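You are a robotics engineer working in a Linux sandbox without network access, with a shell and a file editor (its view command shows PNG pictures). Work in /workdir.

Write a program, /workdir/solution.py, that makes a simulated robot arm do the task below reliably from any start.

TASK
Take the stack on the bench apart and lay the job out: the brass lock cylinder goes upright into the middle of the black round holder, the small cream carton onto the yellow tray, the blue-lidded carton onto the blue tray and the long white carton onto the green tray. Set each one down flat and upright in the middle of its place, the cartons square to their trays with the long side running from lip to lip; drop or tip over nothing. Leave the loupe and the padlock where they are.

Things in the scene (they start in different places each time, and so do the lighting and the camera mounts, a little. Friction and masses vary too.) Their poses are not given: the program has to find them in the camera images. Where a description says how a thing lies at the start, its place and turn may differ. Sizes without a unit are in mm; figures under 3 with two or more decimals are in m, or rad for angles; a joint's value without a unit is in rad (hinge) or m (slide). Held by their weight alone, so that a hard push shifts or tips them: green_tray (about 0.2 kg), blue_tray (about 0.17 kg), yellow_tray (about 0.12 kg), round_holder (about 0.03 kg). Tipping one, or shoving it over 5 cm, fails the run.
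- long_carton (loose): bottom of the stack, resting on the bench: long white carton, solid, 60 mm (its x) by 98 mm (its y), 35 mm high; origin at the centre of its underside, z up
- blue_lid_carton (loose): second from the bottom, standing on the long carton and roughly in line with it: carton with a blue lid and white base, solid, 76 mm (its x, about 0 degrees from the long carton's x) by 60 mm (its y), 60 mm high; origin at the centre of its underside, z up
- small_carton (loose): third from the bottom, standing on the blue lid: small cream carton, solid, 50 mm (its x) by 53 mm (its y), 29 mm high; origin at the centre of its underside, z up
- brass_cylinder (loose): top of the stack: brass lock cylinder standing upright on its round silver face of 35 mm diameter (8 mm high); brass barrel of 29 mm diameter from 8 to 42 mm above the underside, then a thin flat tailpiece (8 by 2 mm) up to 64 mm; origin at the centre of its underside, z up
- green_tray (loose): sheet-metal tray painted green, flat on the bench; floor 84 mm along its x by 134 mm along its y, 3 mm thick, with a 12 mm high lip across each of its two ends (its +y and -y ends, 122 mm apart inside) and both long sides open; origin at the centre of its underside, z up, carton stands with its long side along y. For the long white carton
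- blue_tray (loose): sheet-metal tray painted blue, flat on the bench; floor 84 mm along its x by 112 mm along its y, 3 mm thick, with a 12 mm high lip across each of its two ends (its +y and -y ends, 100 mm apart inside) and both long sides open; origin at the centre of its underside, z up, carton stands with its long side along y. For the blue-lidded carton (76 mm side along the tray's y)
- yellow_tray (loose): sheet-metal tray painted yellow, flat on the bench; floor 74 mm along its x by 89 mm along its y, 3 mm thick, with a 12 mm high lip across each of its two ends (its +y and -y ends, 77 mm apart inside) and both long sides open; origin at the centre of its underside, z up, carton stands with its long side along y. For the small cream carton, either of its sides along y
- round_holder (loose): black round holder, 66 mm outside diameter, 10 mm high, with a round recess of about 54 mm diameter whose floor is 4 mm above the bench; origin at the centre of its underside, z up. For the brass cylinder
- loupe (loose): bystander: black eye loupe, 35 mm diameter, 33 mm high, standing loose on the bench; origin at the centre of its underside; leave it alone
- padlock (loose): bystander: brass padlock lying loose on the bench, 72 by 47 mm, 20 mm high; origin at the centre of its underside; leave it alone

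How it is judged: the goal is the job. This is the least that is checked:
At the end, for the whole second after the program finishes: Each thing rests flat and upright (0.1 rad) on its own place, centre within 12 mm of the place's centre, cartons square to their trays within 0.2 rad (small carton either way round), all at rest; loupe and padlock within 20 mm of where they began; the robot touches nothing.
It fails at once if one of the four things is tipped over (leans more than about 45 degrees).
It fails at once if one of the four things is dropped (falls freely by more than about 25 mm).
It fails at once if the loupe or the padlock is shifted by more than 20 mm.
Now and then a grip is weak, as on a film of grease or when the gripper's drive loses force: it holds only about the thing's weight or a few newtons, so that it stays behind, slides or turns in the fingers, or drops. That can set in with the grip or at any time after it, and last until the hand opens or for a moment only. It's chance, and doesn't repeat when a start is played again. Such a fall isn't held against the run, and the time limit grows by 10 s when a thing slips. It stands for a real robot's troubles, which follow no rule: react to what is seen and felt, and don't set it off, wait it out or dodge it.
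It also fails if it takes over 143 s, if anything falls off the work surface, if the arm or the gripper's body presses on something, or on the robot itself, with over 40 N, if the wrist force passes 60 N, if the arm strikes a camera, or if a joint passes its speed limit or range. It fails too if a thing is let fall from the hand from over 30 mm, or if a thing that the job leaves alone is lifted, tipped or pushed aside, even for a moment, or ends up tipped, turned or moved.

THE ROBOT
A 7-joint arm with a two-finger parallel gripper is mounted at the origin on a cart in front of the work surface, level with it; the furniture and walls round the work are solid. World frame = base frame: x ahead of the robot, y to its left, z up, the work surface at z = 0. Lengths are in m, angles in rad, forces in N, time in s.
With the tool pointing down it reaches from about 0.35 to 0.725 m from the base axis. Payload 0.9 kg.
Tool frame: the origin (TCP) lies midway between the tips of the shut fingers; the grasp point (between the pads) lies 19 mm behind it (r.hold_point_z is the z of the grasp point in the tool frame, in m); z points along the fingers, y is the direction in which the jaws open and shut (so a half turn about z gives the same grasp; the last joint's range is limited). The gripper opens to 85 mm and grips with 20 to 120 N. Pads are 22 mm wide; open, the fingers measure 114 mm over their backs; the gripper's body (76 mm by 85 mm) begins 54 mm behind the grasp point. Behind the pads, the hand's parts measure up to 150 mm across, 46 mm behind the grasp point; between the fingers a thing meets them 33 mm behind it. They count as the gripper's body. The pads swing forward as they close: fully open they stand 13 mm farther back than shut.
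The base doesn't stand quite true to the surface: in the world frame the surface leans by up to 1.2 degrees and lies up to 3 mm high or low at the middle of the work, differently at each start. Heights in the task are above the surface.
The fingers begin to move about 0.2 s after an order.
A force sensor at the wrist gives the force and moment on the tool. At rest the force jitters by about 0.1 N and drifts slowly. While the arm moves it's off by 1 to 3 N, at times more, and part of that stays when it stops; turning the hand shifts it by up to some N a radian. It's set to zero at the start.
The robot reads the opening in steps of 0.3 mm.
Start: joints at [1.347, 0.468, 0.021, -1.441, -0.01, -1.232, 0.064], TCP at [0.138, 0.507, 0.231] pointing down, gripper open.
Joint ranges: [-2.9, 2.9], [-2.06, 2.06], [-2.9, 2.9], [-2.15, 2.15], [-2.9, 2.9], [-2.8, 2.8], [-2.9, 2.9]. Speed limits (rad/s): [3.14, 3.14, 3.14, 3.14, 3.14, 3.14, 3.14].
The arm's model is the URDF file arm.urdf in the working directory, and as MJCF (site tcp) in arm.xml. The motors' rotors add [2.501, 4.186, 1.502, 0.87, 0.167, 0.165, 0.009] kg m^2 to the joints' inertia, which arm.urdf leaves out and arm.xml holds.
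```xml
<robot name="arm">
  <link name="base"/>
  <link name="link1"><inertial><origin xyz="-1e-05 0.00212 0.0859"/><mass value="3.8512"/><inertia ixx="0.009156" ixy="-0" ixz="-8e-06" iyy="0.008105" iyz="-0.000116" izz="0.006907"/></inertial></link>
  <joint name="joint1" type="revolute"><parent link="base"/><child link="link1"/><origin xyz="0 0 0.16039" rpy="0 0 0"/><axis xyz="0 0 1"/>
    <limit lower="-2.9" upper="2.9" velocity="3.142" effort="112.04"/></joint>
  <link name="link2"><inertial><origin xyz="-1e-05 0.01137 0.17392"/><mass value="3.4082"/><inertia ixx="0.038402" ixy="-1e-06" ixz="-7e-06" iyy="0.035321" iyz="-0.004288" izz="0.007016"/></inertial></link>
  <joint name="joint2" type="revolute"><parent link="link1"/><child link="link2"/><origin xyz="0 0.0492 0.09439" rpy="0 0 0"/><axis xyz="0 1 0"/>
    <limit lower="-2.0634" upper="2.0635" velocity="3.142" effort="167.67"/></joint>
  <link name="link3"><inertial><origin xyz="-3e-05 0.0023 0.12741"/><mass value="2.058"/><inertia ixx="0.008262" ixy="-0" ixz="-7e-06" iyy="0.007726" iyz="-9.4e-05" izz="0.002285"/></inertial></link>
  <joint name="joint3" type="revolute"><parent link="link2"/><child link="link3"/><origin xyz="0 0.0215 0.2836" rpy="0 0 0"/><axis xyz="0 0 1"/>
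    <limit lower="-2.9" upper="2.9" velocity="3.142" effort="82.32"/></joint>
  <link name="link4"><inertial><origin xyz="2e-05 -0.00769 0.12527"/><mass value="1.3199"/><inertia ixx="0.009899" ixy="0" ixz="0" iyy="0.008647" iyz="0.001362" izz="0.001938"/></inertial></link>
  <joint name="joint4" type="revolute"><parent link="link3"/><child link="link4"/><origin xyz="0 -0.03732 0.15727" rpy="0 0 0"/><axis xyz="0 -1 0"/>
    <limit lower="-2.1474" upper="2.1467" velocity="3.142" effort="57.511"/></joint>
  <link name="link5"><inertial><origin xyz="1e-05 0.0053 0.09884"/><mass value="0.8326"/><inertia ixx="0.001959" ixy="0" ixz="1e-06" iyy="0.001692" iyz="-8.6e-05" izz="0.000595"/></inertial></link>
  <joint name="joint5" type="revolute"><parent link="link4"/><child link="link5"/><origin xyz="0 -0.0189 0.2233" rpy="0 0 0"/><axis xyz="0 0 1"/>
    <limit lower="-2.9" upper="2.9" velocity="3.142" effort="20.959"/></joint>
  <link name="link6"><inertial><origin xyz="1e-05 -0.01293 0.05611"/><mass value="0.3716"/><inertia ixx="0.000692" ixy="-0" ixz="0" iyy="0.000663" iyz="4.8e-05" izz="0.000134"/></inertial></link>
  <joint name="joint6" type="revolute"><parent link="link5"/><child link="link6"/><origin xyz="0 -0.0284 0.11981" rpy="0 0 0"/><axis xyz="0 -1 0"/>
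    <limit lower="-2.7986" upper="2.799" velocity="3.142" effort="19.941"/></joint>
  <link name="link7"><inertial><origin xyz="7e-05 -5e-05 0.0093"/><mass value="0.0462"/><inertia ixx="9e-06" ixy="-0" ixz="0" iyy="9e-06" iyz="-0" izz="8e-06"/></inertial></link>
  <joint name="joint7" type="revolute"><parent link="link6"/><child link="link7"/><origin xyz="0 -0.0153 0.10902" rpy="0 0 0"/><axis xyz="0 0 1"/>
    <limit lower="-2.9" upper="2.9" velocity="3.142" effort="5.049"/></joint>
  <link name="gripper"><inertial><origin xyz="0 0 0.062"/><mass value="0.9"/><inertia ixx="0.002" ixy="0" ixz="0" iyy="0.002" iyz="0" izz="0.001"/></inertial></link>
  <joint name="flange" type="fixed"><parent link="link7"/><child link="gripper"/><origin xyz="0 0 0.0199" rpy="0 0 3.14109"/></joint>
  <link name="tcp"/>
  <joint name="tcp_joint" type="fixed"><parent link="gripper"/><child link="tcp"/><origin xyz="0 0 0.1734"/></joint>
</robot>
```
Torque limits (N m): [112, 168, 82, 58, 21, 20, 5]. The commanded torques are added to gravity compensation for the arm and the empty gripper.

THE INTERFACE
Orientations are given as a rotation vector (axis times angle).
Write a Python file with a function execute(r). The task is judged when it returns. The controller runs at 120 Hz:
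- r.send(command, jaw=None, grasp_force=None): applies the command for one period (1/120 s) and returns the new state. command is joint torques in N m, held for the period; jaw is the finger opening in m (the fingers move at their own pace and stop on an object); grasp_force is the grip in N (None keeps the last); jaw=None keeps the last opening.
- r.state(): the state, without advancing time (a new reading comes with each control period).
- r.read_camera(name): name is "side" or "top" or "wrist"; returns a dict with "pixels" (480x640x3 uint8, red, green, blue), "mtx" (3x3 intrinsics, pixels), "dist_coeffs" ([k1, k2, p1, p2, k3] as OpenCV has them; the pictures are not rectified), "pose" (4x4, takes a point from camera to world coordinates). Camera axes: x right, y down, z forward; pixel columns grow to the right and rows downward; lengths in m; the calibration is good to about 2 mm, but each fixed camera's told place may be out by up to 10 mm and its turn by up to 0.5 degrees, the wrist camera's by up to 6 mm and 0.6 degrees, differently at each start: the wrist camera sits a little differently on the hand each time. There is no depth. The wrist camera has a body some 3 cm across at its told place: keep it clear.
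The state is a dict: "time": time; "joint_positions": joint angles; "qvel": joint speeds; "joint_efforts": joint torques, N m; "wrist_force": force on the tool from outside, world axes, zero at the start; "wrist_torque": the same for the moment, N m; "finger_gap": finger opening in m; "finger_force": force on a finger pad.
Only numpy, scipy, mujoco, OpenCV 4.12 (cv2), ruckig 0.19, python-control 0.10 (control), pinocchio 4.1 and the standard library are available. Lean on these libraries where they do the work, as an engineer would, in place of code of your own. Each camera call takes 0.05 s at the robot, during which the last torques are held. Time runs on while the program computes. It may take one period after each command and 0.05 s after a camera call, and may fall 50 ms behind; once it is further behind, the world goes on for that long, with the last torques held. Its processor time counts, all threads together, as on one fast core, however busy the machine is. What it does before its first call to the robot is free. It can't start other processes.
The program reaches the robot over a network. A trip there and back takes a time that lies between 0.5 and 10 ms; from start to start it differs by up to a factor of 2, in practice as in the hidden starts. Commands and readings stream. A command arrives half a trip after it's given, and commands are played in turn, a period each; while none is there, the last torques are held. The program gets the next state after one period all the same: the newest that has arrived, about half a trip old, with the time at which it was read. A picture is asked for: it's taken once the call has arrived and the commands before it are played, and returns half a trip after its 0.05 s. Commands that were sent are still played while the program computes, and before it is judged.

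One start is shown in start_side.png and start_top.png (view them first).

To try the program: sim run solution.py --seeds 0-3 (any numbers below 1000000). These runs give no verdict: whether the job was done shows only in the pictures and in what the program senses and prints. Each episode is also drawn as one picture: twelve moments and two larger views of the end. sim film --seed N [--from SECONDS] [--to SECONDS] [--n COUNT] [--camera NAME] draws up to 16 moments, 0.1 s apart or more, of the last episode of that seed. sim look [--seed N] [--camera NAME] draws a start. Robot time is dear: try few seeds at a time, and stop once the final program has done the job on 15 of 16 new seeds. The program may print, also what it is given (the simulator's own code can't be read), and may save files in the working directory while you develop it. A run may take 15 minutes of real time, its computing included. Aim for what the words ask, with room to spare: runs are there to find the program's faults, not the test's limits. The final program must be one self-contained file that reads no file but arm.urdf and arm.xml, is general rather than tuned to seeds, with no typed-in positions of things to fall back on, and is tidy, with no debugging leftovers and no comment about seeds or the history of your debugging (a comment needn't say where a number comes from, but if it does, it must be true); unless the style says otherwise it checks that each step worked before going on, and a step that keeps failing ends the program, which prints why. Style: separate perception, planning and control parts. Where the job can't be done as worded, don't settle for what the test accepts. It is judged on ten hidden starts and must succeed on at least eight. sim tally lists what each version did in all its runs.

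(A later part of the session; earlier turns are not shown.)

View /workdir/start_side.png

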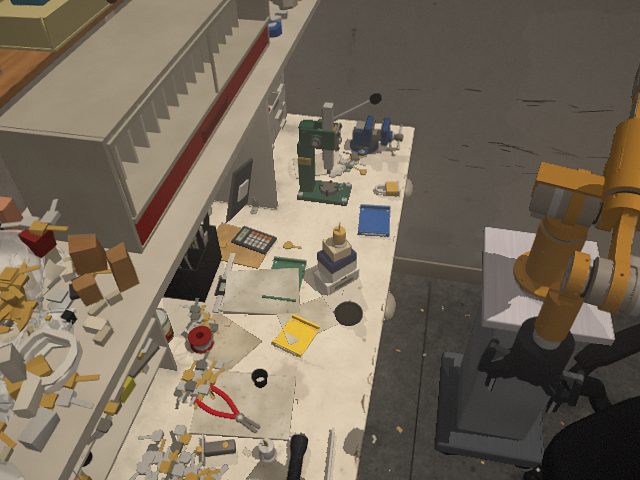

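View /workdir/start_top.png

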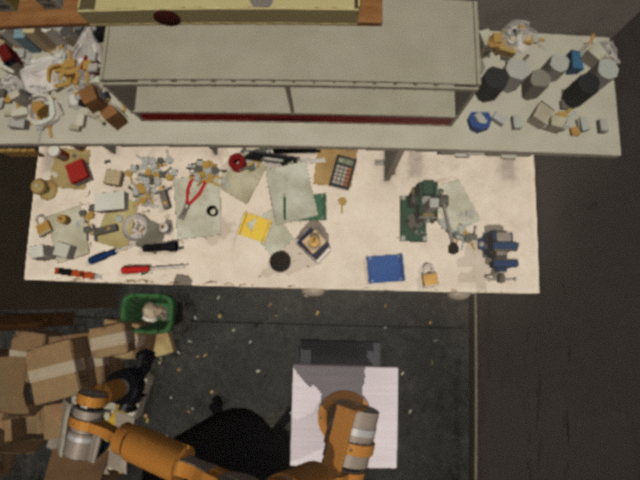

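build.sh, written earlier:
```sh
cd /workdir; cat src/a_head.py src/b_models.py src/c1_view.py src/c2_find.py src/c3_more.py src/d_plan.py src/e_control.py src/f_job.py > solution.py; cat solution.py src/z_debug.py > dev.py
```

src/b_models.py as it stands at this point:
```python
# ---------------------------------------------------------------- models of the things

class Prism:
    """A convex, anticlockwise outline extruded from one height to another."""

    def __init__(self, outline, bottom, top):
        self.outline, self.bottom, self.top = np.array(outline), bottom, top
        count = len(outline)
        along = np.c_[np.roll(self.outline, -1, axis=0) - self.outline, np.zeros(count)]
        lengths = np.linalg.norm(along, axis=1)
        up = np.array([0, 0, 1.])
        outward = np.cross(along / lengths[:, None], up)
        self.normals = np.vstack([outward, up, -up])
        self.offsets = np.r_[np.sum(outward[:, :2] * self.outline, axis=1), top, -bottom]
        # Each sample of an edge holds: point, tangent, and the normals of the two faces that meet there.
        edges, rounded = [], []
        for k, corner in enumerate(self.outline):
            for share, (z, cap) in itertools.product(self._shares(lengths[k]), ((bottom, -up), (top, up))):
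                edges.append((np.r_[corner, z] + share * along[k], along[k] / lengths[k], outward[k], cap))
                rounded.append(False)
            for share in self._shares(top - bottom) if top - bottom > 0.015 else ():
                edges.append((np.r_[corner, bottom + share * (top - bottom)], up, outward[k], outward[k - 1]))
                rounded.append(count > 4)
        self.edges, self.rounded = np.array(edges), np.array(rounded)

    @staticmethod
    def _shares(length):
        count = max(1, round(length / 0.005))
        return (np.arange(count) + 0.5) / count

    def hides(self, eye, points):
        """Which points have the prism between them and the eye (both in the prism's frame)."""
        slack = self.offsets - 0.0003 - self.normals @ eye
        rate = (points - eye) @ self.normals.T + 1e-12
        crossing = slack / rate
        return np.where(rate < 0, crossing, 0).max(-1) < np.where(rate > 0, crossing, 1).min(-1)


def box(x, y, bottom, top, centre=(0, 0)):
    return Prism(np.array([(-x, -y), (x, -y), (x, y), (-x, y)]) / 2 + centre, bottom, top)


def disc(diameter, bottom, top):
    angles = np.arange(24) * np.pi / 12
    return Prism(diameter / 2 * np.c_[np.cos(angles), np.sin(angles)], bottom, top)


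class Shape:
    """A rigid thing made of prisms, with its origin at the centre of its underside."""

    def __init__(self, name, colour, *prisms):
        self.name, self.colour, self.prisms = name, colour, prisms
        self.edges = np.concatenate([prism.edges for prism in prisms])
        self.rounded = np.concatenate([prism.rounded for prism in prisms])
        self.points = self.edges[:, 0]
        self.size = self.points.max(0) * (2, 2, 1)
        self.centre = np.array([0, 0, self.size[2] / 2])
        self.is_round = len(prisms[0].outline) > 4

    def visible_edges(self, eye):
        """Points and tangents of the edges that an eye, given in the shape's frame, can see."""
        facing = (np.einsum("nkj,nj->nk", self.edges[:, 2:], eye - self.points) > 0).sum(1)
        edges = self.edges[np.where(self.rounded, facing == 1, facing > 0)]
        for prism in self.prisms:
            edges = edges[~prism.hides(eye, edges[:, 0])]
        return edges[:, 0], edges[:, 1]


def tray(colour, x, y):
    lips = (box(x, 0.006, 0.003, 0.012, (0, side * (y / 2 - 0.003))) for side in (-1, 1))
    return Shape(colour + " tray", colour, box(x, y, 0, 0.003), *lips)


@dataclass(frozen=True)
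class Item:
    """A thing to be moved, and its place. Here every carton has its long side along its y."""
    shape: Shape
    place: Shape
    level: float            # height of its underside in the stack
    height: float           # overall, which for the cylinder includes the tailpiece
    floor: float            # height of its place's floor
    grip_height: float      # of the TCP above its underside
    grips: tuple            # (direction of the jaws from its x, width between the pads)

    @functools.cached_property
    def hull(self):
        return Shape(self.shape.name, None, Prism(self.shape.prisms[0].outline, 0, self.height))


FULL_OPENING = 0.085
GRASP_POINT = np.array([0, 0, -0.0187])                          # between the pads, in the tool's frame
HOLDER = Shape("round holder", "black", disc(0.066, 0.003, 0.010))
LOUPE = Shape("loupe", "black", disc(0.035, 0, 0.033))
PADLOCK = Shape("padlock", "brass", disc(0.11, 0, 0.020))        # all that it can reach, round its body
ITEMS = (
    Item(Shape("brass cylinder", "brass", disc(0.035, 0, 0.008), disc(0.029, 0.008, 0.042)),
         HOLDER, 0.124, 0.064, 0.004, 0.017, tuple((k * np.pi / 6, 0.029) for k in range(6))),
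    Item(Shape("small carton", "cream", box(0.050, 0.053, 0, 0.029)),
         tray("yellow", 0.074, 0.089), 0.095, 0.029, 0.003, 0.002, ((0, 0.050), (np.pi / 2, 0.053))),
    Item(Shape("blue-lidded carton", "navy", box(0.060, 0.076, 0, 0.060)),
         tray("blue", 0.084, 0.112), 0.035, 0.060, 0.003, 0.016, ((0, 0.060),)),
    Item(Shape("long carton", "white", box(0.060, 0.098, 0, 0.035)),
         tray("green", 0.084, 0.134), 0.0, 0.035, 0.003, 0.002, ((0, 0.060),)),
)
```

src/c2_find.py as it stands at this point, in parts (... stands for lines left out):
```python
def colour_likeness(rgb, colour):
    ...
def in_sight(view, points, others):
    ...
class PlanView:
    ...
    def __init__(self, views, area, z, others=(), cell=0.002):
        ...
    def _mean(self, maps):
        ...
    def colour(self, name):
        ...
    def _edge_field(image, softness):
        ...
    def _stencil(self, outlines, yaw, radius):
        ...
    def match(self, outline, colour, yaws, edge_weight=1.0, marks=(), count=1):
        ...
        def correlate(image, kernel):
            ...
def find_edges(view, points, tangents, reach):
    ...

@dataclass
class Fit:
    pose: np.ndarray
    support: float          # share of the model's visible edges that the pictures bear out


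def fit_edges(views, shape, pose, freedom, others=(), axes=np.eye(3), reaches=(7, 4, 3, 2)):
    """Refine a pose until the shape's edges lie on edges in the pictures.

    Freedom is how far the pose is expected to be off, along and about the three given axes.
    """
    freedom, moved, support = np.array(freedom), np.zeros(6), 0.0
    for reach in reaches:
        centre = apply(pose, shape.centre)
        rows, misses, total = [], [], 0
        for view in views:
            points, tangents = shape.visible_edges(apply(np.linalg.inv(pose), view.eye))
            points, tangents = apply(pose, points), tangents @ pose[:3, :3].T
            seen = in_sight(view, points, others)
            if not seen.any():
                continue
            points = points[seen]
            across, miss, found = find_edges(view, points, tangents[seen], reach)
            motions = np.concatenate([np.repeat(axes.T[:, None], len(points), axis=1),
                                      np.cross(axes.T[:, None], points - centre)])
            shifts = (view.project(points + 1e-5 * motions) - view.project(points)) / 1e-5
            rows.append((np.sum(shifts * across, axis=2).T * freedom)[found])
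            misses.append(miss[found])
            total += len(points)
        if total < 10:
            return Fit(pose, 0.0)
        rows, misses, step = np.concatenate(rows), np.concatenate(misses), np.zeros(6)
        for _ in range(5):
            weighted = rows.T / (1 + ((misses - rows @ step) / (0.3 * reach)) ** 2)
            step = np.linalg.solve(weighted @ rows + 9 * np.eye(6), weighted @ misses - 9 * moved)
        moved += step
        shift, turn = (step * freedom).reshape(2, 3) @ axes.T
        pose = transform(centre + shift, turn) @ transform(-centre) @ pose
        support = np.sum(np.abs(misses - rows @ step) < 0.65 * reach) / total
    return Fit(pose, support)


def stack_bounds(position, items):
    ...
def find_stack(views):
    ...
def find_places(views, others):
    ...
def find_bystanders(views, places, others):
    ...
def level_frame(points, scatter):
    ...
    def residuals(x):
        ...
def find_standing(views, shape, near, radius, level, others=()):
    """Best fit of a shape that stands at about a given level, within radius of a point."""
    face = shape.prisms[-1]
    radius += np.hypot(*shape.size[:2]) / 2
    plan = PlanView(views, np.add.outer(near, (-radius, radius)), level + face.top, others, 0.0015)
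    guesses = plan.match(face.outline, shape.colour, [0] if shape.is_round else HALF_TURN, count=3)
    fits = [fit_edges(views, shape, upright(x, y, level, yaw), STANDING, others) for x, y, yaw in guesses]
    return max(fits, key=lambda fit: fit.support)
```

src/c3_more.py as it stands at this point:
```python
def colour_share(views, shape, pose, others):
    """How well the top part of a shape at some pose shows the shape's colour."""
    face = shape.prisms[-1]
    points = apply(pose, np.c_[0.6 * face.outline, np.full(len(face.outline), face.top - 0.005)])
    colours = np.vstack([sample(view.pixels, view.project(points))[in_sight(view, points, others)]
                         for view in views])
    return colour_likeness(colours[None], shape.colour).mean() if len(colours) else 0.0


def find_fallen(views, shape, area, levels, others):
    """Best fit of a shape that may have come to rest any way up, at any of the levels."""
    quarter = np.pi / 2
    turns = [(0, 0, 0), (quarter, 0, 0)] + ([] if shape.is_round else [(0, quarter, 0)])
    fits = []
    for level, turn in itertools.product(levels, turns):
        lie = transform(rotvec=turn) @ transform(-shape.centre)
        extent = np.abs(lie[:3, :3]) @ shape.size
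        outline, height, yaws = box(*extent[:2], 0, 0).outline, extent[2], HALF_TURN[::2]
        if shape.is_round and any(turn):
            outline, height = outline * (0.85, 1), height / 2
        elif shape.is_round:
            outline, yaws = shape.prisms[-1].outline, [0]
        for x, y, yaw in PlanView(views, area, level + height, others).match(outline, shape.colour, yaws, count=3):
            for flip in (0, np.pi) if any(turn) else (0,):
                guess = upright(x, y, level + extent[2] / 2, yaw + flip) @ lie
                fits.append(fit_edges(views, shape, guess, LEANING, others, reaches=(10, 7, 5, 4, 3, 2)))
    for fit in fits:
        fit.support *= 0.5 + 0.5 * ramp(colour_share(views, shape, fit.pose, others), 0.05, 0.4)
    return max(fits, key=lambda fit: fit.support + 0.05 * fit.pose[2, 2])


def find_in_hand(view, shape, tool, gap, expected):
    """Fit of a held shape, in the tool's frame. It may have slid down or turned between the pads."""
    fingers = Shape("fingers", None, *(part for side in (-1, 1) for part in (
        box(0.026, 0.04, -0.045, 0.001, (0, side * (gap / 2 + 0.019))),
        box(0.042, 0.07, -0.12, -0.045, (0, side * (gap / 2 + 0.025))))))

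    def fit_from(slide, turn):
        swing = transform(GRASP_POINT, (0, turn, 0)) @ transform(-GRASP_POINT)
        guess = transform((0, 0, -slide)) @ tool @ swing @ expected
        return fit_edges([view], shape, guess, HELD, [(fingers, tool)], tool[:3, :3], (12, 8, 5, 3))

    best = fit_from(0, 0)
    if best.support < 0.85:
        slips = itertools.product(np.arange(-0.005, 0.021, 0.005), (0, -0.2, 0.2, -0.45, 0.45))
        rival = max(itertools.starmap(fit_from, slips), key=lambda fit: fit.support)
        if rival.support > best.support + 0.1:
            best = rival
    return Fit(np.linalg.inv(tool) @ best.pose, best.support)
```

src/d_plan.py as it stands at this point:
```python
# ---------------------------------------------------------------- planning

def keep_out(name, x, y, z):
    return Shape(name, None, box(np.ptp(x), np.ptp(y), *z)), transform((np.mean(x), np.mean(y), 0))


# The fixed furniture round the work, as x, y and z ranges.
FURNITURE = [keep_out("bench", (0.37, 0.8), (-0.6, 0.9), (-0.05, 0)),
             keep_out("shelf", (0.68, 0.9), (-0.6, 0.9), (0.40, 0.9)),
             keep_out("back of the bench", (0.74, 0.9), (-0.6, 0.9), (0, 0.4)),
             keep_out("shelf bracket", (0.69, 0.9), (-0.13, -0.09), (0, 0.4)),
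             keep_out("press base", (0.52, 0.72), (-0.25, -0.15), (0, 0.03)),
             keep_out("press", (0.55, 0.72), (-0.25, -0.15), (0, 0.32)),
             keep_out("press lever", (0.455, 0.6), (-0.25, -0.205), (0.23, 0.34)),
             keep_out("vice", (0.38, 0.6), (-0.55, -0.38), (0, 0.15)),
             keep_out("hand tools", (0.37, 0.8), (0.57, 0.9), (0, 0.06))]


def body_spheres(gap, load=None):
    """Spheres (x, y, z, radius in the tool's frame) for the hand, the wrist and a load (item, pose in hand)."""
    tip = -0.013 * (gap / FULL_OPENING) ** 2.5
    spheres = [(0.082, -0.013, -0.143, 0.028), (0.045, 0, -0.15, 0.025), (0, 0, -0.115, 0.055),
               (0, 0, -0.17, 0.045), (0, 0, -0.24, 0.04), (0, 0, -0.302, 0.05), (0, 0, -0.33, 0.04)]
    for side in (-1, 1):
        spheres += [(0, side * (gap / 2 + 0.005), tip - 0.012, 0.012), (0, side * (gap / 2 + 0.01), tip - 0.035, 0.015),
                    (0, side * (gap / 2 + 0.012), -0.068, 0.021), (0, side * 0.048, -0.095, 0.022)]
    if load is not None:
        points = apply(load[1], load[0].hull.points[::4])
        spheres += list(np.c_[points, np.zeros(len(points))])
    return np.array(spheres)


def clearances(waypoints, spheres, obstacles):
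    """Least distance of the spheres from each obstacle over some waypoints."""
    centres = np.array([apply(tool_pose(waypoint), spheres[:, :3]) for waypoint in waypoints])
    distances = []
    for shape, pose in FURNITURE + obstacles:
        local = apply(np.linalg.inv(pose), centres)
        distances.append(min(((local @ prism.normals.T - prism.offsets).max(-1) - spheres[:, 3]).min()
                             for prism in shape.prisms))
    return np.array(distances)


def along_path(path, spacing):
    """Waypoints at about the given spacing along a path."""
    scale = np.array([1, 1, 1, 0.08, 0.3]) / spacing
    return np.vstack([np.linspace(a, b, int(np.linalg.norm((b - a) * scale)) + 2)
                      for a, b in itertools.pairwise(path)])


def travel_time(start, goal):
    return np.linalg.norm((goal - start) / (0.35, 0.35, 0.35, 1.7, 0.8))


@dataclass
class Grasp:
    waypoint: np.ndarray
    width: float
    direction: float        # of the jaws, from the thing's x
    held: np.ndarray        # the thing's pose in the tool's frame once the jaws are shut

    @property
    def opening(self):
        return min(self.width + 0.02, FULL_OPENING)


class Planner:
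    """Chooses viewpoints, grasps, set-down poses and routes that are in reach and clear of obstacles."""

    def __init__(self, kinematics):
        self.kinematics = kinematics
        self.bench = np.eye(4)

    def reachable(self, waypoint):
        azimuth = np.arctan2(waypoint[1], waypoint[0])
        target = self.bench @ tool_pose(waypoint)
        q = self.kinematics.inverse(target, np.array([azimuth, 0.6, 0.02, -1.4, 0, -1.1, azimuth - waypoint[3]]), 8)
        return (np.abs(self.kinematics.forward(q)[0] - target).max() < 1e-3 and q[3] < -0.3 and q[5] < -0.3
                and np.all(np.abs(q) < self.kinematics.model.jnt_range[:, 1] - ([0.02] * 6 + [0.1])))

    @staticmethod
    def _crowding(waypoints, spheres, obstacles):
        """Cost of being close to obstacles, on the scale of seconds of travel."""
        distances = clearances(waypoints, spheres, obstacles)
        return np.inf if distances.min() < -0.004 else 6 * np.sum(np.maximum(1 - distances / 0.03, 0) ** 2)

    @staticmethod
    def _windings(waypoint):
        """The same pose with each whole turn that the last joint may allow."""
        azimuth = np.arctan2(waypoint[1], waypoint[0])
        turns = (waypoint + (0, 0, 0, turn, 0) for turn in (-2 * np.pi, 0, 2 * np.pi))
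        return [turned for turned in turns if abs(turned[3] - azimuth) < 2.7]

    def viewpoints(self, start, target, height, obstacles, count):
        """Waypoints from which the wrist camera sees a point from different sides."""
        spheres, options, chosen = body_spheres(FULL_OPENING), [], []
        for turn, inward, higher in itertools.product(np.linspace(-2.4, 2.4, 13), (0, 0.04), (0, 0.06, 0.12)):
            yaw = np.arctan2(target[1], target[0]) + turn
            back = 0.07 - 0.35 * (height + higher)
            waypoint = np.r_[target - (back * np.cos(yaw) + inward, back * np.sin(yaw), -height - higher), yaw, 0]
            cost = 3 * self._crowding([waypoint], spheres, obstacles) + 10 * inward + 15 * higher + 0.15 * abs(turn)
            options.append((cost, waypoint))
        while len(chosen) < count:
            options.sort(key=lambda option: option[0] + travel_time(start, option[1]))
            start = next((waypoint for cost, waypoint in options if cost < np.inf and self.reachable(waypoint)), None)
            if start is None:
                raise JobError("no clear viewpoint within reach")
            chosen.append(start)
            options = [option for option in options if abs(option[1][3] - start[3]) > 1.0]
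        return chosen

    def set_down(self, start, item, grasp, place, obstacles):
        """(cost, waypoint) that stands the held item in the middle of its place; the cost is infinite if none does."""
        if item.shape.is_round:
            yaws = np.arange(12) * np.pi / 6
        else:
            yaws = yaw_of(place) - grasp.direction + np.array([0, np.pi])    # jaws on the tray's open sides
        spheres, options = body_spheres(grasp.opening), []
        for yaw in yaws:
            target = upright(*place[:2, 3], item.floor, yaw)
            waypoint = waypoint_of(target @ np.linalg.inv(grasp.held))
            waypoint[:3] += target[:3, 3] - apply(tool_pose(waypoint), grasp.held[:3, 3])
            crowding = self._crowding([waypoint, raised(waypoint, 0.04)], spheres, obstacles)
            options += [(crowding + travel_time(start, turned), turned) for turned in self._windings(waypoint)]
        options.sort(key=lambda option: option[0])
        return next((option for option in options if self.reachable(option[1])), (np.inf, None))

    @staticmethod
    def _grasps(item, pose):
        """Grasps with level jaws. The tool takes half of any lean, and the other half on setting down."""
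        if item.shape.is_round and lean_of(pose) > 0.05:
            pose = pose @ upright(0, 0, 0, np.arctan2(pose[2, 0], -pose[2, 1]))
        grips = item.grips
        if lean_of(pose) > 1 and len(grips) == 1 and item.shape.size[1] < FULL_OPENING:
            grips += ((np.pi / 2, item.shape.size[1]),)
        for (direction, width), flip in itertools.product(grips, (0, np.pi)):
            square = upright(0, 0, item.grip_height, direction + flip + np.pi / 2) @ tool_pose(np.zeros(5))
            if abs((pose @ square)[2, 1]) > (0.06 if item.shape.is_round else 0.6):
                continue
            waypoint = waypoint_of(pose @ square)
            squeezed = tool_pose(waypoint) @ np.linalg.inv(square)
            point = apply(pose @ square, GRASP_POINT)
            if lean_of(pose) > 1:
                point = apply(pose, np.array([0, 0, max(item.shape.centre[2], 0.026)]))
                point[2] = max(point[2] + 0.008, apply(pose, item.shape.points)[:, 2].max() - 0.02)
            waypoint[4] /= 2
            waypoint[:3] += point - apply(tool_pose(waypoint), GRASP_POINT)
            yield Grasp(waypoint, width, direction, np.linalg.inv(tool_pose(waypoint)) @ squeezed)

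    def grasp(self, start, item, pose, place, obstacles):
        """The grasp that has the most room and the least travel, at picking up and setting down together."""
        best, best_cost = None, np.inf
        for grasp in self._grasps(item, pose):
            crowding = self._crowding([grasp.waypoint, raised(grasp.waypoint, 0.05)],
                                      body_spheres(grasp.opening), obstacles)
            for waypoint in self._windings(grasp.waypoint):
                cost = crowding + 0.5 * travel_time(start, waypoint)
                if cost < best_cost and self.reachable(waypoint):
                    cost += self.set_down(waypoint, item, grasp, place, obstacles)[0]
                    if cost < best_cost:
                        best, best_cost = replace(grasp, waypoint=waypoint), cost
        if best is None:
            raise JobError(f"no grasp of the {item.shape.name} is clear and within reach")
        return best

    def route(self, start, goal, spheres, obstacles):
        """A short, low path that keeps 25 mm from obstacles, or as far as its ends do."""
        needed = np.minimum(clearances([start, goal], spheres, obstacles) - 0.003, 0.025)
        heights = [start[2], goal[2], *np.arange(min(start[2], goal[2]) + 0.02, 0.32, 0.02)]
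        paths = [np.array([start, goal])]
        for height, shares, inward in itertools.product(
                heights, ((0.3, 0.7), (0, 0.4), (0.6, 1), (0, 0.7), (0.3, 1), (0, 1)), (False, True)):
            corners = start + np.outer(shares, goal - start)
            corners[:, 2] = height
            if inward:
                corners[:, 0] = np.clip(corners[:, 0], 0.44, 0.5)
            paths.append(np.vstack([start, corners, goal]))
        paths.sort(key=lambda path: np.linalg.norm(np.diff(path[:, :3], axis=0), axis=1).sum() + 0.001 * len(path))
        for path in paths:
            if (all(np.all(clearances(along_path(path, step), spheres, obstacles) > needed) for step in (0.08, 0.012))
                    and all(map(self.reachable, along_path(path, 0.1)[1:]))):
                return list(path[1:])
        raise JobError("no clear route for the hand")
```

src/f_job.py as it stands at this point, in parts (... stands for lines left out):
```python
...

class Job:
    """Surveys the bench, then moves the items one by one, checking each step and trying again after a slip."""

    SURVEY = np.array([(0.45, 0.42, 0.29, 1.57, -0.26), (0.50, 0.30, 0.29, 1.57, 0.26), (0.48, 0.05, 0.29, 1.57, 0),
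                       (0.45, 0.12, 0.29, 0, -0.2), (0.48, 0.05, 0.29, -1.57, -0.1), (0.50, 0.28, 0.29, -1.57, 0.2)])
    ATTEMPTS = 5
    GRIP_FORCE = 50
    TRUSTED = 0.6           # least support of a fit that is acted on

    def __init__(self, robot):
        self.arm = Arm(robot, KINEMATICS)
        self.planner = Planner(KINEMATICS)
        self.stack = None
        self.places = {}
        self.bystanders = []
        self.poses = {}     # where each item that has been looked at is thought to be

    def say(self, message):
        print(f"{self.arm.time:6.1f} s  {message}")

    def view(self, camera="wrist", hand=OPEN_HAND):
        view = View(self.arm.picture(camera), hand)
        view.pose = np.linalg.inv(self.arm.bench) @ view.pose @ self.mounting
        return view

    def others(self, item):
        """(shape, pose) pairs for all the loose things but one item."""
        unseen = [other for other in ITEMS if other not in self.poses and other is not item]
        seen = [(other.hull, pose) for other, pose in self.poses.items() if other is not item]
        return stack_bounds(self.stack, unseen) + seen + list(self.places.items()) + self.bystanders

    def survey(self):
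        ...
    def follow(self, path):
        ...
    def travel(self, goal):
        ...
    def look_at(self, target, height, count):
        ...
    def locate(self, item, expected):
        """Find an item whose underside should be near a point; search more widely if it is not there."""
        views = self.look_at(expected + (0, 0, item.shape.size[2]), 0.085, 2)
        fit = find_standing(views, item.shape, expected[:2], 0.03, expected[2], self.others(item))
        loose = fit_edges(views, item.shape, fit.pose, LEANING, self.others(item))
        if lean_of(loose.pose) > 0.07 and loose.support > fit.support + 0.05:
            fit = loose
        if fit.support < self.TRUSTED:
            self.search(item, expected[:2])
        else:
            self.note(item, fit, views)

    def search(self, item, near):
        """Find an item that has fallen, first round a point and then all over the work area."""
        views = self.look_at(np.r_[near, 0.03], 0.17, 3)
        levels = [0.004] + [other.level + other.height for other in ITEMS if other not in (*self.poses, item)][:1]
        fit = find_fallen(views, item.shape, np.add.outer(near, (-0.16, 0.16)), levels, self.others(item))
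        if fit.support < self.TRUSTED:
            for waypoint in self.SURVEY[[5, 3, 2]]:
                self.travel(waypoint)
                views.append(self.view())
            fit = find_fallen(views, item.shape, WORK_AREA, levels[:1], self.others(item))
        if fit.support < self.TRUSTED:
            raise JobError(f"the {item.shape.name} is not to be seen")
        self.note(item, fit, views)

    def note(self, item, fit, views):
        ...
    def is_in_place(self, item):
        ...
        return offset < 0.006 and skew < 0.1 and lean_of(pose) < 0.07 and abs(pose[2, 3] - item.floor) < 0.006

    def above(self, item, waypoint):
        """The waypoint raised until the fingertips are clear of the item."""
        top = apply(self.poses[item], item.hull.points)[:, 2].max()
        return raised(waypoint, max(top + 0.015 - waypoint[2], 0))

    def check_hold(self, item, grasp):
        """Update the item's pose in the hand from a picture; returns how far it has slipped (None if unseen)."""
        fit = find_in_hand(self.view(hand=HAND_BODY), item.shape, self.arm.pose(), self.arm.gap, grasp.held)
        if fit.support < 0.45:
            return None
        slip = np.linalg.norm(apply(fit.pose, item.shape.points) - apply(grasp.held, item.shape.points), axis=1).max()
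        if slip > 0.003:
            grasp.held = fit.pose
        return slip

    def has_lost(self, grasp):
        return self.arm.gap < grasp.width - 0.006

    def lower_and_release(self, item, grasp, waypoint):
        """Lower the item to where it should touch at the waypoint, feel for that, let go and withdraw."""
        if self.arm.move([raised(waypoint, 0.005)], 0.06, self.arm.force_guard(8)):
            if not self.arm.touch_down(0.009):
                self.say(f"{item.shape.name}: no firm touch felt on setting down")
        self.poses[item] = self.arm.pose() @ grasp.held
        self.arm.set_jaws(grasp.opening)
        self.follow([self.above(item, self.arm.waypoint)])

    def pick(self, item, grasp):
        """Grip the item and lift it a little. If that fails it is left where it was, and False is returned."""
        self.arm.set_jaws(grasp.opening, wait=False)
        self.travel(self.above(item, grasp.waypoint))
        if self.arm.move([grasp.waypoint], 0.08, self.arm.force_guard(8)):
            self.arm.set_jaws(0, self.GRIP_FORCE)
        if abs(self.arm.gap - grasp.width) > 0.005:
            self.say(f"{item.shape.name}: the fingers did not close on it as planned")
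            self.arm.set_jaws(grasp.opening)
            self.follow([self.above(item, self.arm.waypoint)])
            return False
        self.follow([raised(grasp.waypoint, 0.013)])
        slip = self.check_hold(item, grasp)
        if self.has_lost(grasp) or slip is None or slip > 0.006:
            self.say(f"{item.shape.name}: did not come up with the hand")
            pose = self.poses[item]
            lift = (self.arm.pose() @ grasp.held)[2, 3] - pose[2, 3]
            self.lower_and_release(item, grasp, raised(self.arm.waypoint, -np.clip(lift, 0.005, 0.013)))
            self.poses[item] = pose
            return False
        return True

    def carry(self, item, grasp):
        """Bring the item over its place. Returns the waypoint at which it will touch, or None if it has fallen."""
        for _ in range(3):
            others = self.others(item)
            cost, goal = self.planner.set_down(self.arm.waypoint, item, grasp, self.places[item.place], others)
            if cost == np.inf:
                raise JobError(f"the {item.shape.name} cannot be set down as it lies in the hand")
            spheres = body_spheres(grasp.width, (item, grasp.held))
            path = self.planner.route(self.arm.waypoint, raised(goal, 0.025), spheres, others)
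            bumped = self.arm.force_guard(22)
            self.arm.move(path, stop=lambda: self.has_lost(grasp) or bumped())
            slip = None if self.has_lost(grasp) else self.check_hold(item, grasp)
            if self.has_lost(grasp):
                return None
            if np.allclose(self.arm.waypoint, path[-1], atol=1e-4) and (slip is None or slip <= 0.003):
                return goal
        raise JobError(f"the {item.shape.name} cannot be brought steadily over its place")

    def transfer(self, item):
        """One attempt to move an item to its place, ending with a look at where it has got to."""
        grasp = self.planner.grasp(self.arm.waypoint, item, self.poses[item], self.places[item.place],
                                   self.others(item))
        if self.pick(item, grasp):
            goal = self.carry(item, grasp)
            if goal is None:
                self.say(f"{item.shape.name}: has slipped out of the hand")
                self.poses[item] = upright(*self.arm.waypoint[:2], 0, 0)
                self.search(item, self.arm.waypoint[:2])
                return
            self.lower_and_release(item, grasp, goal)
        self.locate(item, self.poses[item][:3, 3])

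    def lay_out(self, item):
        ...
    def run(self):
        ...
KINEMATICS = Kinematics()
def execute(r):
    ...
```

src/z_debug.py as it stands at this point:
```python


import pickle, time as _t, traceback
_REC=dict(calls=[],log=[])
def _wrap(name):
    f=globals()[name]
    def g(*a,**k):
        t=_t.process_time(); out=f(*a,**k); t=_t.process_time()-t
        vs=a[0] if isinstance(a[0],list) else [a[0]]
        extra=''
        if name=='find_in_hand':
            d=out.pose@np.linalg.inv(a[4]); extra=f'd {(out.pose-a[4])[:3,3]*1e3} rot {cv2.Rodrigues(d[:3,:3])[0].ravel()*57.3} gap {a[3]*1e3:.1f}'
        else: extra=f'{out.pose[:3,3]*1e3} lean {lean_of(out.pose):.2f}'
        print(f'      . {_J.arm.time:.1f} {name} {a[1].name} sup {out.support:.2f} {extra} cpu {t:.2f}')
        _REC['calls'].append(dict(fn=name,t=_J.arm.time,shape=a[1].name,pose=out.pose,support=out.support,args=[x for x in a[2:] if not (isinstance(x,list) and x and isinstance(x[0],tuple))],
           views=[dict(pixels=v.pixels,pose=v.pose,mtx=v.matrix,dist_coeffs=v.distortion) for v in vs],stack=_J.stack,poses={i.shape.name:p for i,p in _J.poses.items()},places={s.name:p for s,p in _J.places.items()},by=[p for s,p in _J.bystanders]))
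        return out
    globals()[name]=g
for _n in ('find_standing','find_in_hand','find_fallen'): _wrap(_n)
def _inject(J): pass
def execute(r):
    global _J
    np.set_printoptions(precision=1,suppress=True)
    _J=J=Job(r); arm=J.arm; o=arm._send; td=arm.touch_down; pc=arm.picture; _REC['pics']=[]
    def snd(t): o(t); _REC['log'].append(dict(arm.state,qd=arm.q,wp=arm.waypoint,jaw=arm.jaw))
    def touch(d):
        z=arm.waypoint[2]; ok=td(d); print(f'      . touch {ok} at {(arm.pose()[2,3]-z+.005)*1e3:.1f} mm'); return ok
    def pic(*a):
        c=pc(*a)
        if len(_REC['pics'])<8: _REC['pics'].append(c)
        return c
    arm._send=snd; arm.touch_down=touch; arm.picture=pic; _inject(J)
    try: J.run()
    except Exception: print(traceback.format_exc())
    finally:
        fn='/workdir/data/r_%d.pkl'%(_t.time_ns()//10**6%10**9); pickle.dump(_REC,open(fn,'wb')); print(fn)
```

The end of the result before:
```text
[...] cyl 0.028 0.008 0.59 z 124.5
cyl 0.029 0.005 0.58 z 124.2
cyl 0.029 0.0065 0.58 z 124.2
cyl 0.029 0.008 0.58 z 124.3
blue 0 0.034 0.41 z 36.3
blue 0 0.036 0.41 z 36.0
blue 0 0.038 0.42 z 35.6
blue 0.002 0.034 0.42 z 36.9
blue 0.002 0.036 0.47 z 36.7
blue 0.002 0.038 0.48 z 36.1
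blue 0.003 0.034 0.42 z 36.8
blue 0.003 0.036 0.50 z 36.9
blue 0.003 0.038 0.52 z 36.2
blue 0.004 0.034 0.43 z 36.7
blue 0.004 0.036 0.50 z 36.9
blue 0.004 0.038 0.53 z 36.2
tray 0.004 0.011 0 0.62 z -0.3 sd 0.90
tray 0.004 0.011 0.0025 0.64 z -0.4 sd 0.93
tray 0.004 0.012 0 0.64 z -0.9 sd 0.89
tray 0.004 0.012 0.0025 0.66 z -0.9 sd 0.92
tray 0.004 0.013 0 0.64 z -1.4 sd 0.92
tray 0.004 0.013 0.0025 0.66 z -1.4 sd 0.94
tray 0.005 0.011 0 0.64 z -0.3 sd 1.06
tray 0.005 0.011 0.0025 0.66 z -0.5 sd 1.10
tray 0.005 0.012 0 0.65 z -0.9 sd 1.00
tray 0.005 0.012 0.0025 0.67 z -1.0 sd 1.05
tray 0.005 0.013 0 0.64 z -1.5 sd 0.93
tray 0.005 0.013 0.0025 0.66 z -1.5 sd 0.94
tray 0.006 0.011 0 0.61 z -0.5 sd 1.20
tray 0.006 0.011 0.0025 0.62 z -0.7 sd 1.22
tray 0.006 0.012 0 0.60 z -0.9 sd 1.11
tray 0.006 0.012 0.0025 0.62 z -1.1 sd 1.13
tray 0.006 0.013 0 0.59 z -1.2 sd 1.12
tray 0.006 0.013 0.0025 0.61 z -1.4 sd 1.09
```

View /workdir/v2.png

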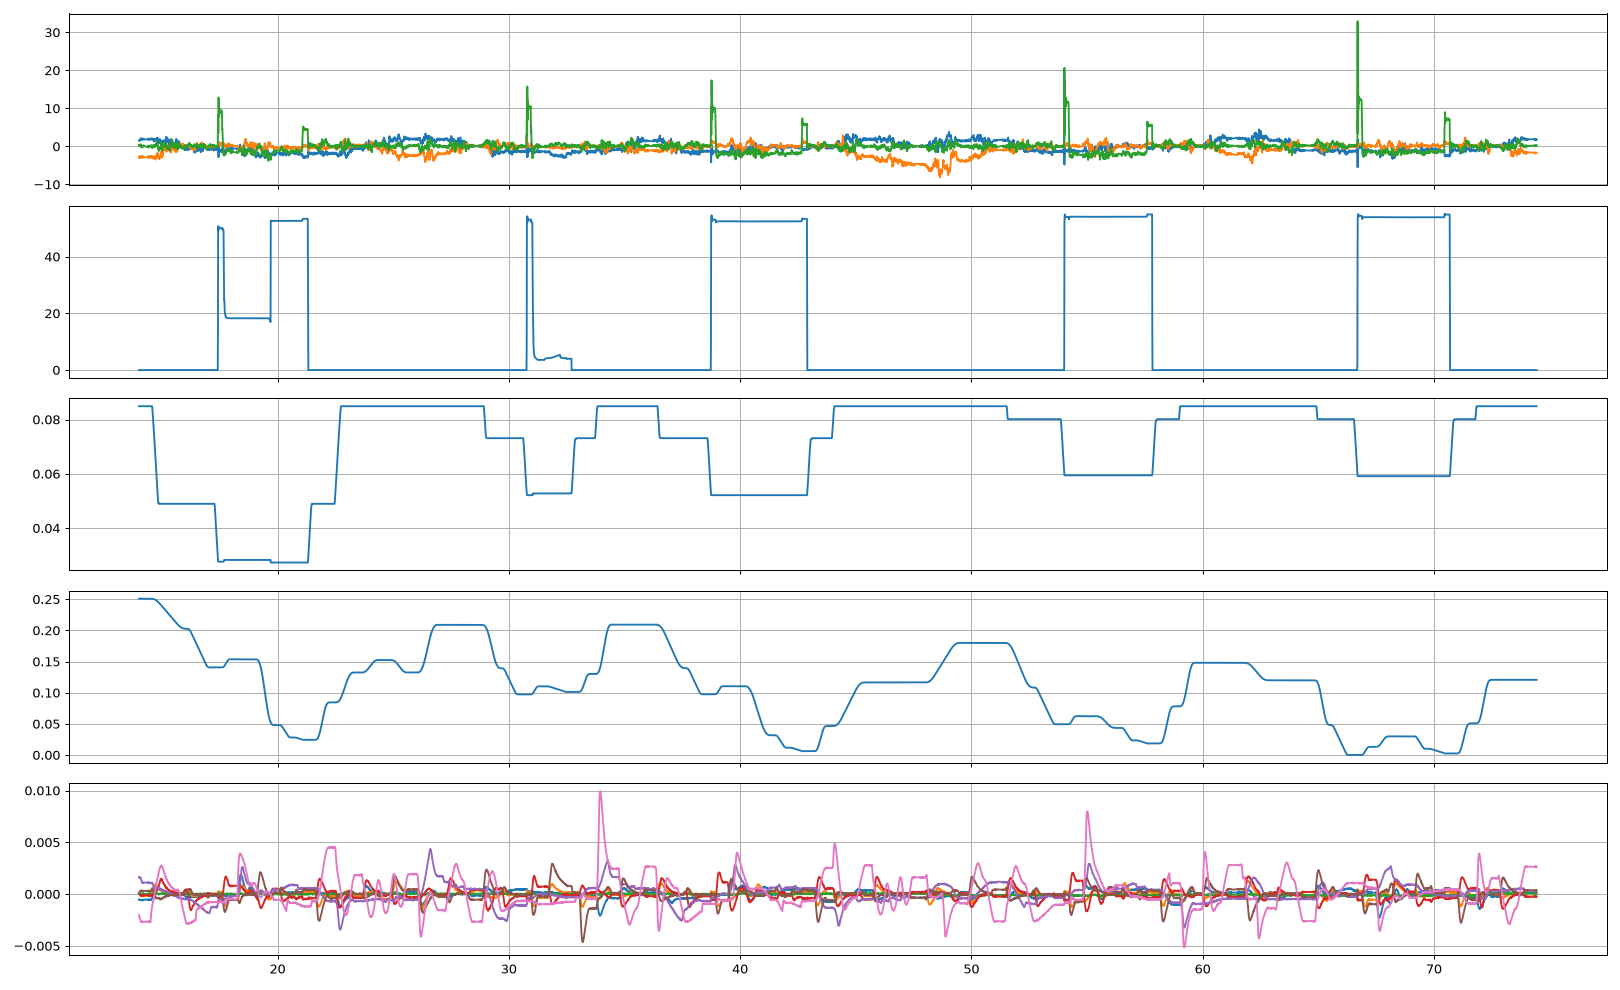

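```bash
cd /workdir; cat > ed.py <<'E'
def sub(f,*pairs):
    f='/workdir/src/'+f; s=open(f).read()
    for a,b in pairs:
        assert a in s,a; s=s.replace(a,b,1)
    open(f,'w').write(s)
def between(f,a,b,new):
    f='/workdir/src/'+f; s=open(f).read(); i=s.index(a); j=s.index(b,i) if b else len(s); open(f,'w').write(s[:i]+new+s[j:])
E
python - <<'E'
from ed import *
sub('b_models.py',('disc(0.035, 0, 0.008), disc(0.029, 0.008, 0.042)','disc(0.035, 0, 0.006), disc(0.0283, 0.008, 0.042)'),('6, 0.029) for','6, 0.028) for'),
('box(0.060, 0.076, 0, 0.060)','box(0.0565, 0.0725, 0, 0.042), box(0.060, 0.076, 0.038, 0.060)'),('box(x, 0.006,','box(x, 0.005,'),
('        return Shape(self.shape.name, None, Prism(self.shape.prisms[0].outline, 0, self.height))','''        widest = max((prism.outline for prism in self.shape.prisms), key=np.max)
        return Shape(self.shape.name, None, Prism(widest, 0, self.height))'''),
('0.029, 0.003, 0.002,','0.029, 0.003, 0.003,'),('0.035, 0.003, 0.002,','0.035, 0.003, 0.003,'))
sub('c2_find.py',('bear out\n','bear out\n    count: int = 0          # and the number of edge samples that this stands for\n'),
('freedom, moved, support = np.array(freedom), np.zeros(6), 0.0','freedom, moved = np.array(freedom), np.zeros(6)'),
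('''        support = np.sum(np.abs(misses - rows @ step) < 0.65 * reach) / total
    return Fit(pose, support)''','''    count = np.sum(np.abs(misses - rows @ step) < 0.65 * reaches[-1])
    return Fit(pose, count / total, count)'''),
('''    return max(fits, key=lambda fit: fit.support)
''','''    flat = max(fits, key=lambda fit: fit.support)
    loose = max((fit_edges(views, shape, fit.pose, LEANING, others, reaches=WIDE) for fit in fits),
                key=lambda fit: fit.support)
    return loose if loose.support > flat.support + 0.1 and loose.count > flat.count else flat
'''),('stands at about a given level,','stands, or leans a little, at about a given level,'))
sub('c1_view.py',('between the pads\n','between the pads\nWIDE = (10, 7, 5, 4, 3, 2)                          # search distances in pixels for a fit from a rough guess\n'))
sub('c3_more.py',('reaches=(10, 7, 5, 4, 3, 2)','reaches=WIDE'))
between('c3_more.py','def find_in_hand',None,'''class HandWatch:
    """Follows a thing in the hand by the wrist camera. Its views and poses are in the tool's frame."""

    def __init__(self, view, shape, held, gap):
        self.shape = shape
        fingers = Shape("fingers", None, *(part for side in (-1, 1) for part in (
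            box(0.026, 0.04, -0.045, 0.001, (0, side * (gap / 2 + 0.019))),
            box(0.042, 0.07, -0.12, -0.045, (0, side * (gap / 2 + 0.025))))))
        self.fingers = [(fingers, np.eye(4))]
        self._remember(view, self._fit(view, held, np.multiply(HELD, (0.3, 1, 0.15, 1, 0.05, 1))).pose)

    def _fit(self, view, guess, freedom):
        return fit_edges([view], self.shape, guess, freedom, self.fingers, (12, 8, 5, 3))

    def _remember(self, view, pose):
        """Note where the edges lie that run across the picture, for those move most in a slip."""
        points, tangents = self.shape.visible_edges(apply(np.linalg.inv(pose), view.eye))
        points, tangents = apply(pose, points), tangents @ pose[:3, :3].T
        across, offsets, found = find_edges(view, points, tangents, 4)
        keep = found & (np.abs(across[:, 1]) > 0.5) & in_sight(view, points, self.fingers)
        self.points, self.tangents, self.offsets = points[keep], tangents[keep], offsets[keep]

    def steadiness(self, view):
        """Share of the noted edges that are still where they were."""
        _, offsets, found = find_edges(view, self.points, self.tangents, 4)
        return np.sum(found & (np.abs(offsets - self.offsets) < 1.5)) / max(len(found), 1)

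    def update(self, view, held):
        """The thing's pose now, which is the old one unless it is seen to have slid or turned."""
        if self.steadiness(view) > 0.6:
            return held
        guesses = [transform(GRASP_POINT + (0, 0, slide), (0, turn, 0)) @ transform(-GRASP_POINT) @ held
                   for slide in np.arange(-0.005, 0.021, 0.005) for turn in (0, -0.2, 0.2, -0.45, 0.45)]
        fits = [self._fit(view, guess, HELD) for guess in guesses]
        unmoved = self._fit(view, held, np.multiply(HELD, (0.1, 1, 0.05, 1, 0.02, 1)))

        def merit(fit):
            return fit.count * fit.support * (1 - 0.6 * lean_of(np.linalg.inv(held) @ fit.pose))

        best = max(fits, key=merit)
        if best.support < 0.55 or merit(best) < 1.3 * merit(unmoved):
            return held
        self._remember(view, best.pose)
        return best.pose


''')
between('c2_find.py','def fit_edges','    freedom, moved','''def fit_edges(views, shape, pose, freedom, others=(), reaches=(7, 4, 3, 2)):
    """Refine a pose until the shape's edges lie on edges in the pictures.

    Freedom is how far the pose is expected to be off, along and about x, y and z.
    """
    axes = np.eye(3)[:, None]
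''')
sub('c2_find.py',('''np.repeat(axes.T[:, None], len(points), axis=1),
                                      np.cross(axes.T[:, None], points - centre)])''','np.repeat(axes, len(points), axis=1), np.cross(axes, points - centre)])'),('.reshape(2, 3) @ axes.T','.reshape(2, 3)'))
sub('d_plan.py',('back = 0.07 - 0.35 * (height + higher)','back = 0.03 - 0.33 * (height + higher)'),('start[3]) > 1.0]','start[3]) > (1.4 if count == 2 else 1.0)]'))
between('f_job.py','    def view(self','    def others','''    def view(self, hand=OPEN_HAND):
        view = View(self.arm.picture(), hand)
        view.pose = np.linalg.inv(self.arm.bench) @ view.pose @ self.mounting
        return view

    def view_of_hand(self):
        view = self.view(HAND_BODY)
        view.pose = np.linalg.inv(self.arm.pose()) @ view.pose
        return view

''')
between('f_job.py','        loose = fit_edges','        if fit.support < self.TRUSTED','')
between('f_job.py','    def check_hold','    def transfer','''    def check_hold(self, item, grasp):
        """Update the item's pose in the hand from a picture; returns how far it has slipped."""
        before = apply(grasp.held, item.shape.points)
        grasp.held = self.watch.update(self.view_of_hand(), grasp.held)
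        return np.linalg.norm(apply(grasp.held, item.shape.points) - before, axis=1).max()

    def has_lost(self, grasp):
        return self.arm.gap < grasp.width - 0.006

    def grip_is_weak(self):
        return self.arm.state["finger_force"] < 0.6 * self.GRIP_FORCE

    def lower_and_release(self, item, grasp, waypoint):
        """Lower the item to where it should touch at the waypoint, feel for that, let go and withdraw."""
        if self.arm.move([raised(waypoint, 0.005)], 0.06, self.arm.force_guard(8)):
            # A weak grip lets the pads slide without a touch being felt, so it goes no deeper than it must.
            self.arm.touch_down(0.007 if self.grip_is_weak() else 0.011)
        self.poses[item] = self.arm.pose() @ grasp.held
        self.arm.set_jaws(grasp.opening)
        self.follow([self.above(item, self.arm.waypoint)])

    def pick(self, item, grasp):
        """Grip the item and lift it a little. If that fails it is left where it was, and False is returned."""
        self.arm.set_jaws(grasp.opening, wait=False)
        self.travel(self.above(item, grasp.waypoint))
        if self.arm.move([grasp.waypoint], 0.08, self.arm.force_guard(8)):
            self.arm.set_jaws(0, self.CLOSING_FORCE)
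        if abs(self.arm.gap - grasp.width) > 0.005:
            self.say(f"{item.shape.name}: the fingers did not close on it as planned")
            self.arm.set_jaws(grasp.opening)
            self.follow([self.above(item, self.arm.waypoint)])
            return False
        self.arm.set_jaws(0, self.GRIP_FORCE)
        self.watch = HandWatch(self.view_of_hand(), item.shape, grasp.held, self.arm.gap)
        self.follow([raised(grasp.waypoint, 0.013)])
        if self.check_hold(item, grasp) > 0.006 or self.has_lost(grasp) or self.grip_is_weak():
            self.say(f"{item.shape.name}: the grip is not holding; putting it back")
            pose = self.poses[item]
            lift = (self.arm.pose() @ grasp.held)[2, 3] - pose[2, 3]
            self.lower_and_release(item, grasp, raised(self.arm.waypoint, -np.clip(lift, 0.005, 0.013)))
            self.poses[item] = pose
            return False
        return True

    def carry(self, item, grasp):
        """Bring the item over its place. Returns the waypoint at which it will touch, or None if it has fallen."""
        for _ in range(4):
            others = self.others(item)
            cost, goal = self.planner.set_down(self.arm.waypoint, item, grasp, self.places[item.place], others)
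            if cost == np.inf:
                raise JobError(f"the {item.shape.name} cannot be set down as it lies in the hand")
            spheres = body_spheres(grasp.width, (item, grasp.held))
            path = self.planner.route(self.arm.waypoint, raised(goal, 0.025), spheres, others)
            bumped = self.arm.force_guard(22)
            arrived = self.arm.move(path, stop=lambda: self.has_lost(grasp) or bumped())
            slip = 0 if self.has_lost(grasp) else self.check_hold(item, grasp)
            if self.has_lost(grasp):
                return None
            if arrived and slip < 0.002:
                return goal
        raise JobError(f"the {item.shape.name} cannot be brought steadily over its place")

''')
sub('f_job.py',('    GRIP_FORCE = 50','    CLOSING_FORCE, GRIP_FORCE = 20, 50'),('        self.stack = None\n','        self.mounting = np.eye(4)\n        self.watch = None\n        self.stack = None\n'))
sub('z_debug.py',("'find_in_hand','find_fallen'): _wrap(_n)","""'find_fallen'): _wrap(_n)
_up=HandWatch.update; _in=HandWatch.__init__
def _rec(self,view,pose,st,held): _REC['calls'].append(dict(fn='hand',t=_J.arm.time,shape=self.shape.name,pose=pose,held=held,gap=_J.arm.gap,support=st,views=[dict(pixels=v.pixels,pose=v.pose,mtx=v.matrix,dist_coeffs=v.distortion) for v in [view]]))
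def _init(self,view,shape,held,gap): _in(self,view,shape,held,gap); _rec(self,view,held,-1,held)
def _update(self,view,held):
    st=self.steadiness(view); n=len(self.points); out=_up(self,view,held); _rec(self,view,out,st,held)
    if st<.8: print(f'      . {_J.arm.time:.1f} hand steady {st:.2f}/{n} d {(out-held)[:3,3]*1e3} rot {lean_of(np.linalg.inv(held)@out)*57.3:.1f}')
    return out
HandWatch.update=_update; HandWatch.__init__=_init"""),
("    finally:\n","""    finally:
        L=_REC['log']
        for a,b in zip(L,L[1:]):
            if b['jaw']==0 and a['finger_force']>=40>b['finger_force']: print('      ! weak at %.2f z %.3f'%(b['time'],b['wp'][2]))
"""))
E
sh build.sh; time sim run dev.py --seeds 1-4
```

```text
seed 1: ran (79.73 s, 4.56 s of it while the program computed)
  peaks (forces smoothed over 0.04 s; joint_speed as a share of its limit): {'wrist_N': 16.49, 'joint_speed': 0.71}
  printed:
          . 14.6 find_standing brass cylinder sup 0.87 [498.7 201.4 124.5] lean 0.00 cpu 0.11
          . 18.1 hand steady 0.76/33 d [0. 0. 0.] rot 0.0
      18.1 s  brass cylinder: the grip is not holding; putting it back
          . touch False at -1.4 mm
          . 23.1 find_standing brass cylinder sup 0.88 [498.7 201.3 124.7] lean 0.00 cpu 0.11
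      23.1 s  brass cylinder: 149.9 mm from the middle of the round holder, 0.000 rad off square, leaning 0.00 rad
          . touch True at 0.7 mm
          . 34.5 find_standing brass cylinder sup 0.91 [616.1 294.1   4.8] lean 0.00 cpu 0.10
      34.5 s  brass cylinder: 0.4 mm from the middle of the round holder, 0.000 rad off square, leaning 0.00 rad
          . 37.4 find_standing small carton sup 0.83 [497.  205.4  95.4] lean 0.00 cpu 0.20
          . touch True at 0.9 mm
          . 47.4 find_standing small carton sup 0.81 [432.1 -82.4   4.2] lean 0.00 cpu 0.20
      47.4 s  small carton: 0.2 mm from the middle of the yellow tray, 0.004 rad off square, leaning 0.00 rad
          . 51.0 find_standing blue-lidded carton sup 0.72 [496.3 206.8  35.3] lean 0.00 cpu 0.27
          . touch True at 1.1 mm
          . 62.7 find_standing blue-lidded carton sup 0.83 [539.  414.4   3.2] lean 0.00 cpu 0.26
      62.7 s  blue-lidded carton: 0.1 mm from the middle of the blue tray, 0.006 rad off square, leaning 0.00 rad
          . 66.1 find_standing long carton sup 0.76 [491.2 203.8  -2.9] lean 0.10 cpu 0.29
          . touch True at -2.9 mm
          . 77.7 find_standing long carton sup 0.78 [515.8  71.7   2.7] lean 0.00 cpu 0.28
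      77.7 s  long carton: 2.5 mm from the middle of the green tray, 0.000 rad off square, leaning 0.00 rad
      77.7 s  done: all four things are in their places
          ! weak at 17.18 z 0.142
    /workdir/data/r_216211341.pkl
seed 2: ran (31.16 s, 3.48 s of it while the program computed)
  peaks (forces smoothed over 0.04 s; joint_speed as a share of its limit): {'wrist_N': 12.93, 'joint_speed': 0.66}
  printed:
          . 15.5 find_standing brass cylinder sup 0.90 [ 457.7 -111.3  125.3] lean 0.00 cpu 0.11
          . touch True at 1.2 mm
          . 27.6 find_standing brass cylinder sup 0.86 [495.8  17.1   5.4] lean 0.00 cpu 0.10
      27.6 s  brass cylinder: 0.2 mm from the middle of the round holder, 0.000 rad off square, leaning 0.00 rad
      29.7 s  stopped: no clear route for the hand
    /workdir/data/r_216167192.pkl
seed 3: ran (16.82 s, 2.81 s of it while the program computed)
  peaks (forces smoothed over 0.04 s; joint_speed as a share of its limit): {'wrist_N': 1.08, 'joint_speed': 0.66}
  printed:
          . 15.2 find_standing brass cylinder sup 0.91 [505.6  40.2 123.6] lean 0.00 cpu 0.11
      15.2 s  stopped: no grasp of the brass cylinder is clear and within reach
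    /workdir/data/r_216150749.pkl
seed 4: ran (71.99 s, 4.4 s of it while the program computed)
  peaks (forces smoothed over 0.04 s; joint_speed as a share of its limit): {'wrist_N': 19.27, 'joint_speed': 0.66}
  printed:
          . 15.6 find_standing brass cylinder sup 0.92 [483.4 -85.4 124. ] lean 0.00 cpu 0.10
          . touch True at 0.6 mm
          . 26.4 find_standing brass cylinder sup 0.93 [476.3 438.6   4.9] lean 0.00 cpu 0.11
      26.4 s  brass cylinder: 0.1 mm from the middle of the round holder, 0.000 rad off square, leaning 0.00 rad
          . 30.6 find_standing small carton sup 0.68 [487.6 -86.3  95.8] lean 0.00 cpu 0.22
          . touch True at 1.6 mm
          . 41.5 find_standing small carton sup 0.86 [447.4 162.4   4. ] lean 0.00 cpu 0.20
      41.5 s  small carton: 2.4 mm from the middle of the yellow tray, 0.008 rad off square, leaning 0.00 rad
          . 45.0 find_standing blue-lidded carton sup 0.72 [483.  -93.3  34.6] lean 0.00 cpu 0.26
          . touch True at -0.8 mm
          . 55.4 find_standing blue-lidded carton sup 0.86 [610.5  73.9   1.5] lean 0.00 cpu 0.26
      55.4 s  blue-lidded carton: 0.4 mm from the middle of the blue tray, 0.007 rad off square, leaning 0.00 rad
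          . 58.7 find_standing long carton sup 0.87 [487.4 -95.1  -3.5] lean 0.06 cpu 0.28
          . touch True at -2.5 mm
          . 70.0 find_standing long carton sup 0.79 [543.5 306.1   1.6] lean 0.00 cpu 0.29
      70.0 s  long carton: 0.8 mm from the middle of the green tray, 0.005 rad off square, leaning 0.00 rad
      70.0 s  done: all four things are in their places
    /workdir/data/r_216203226.pkl
seed 1 drawn, picture: /workdir/pics/film_17_1.png
seed 2 drawn, picture: /workdir/pics/film_17_2.png
seed 3 drawn, picture: /workdir/pics/film_17_3.png
seed 4 drawn, picture: /workdir/pics/film_17_4.png
4 run

real	1m34.219s
user	0m0.036s
sys	0m0.001s
```

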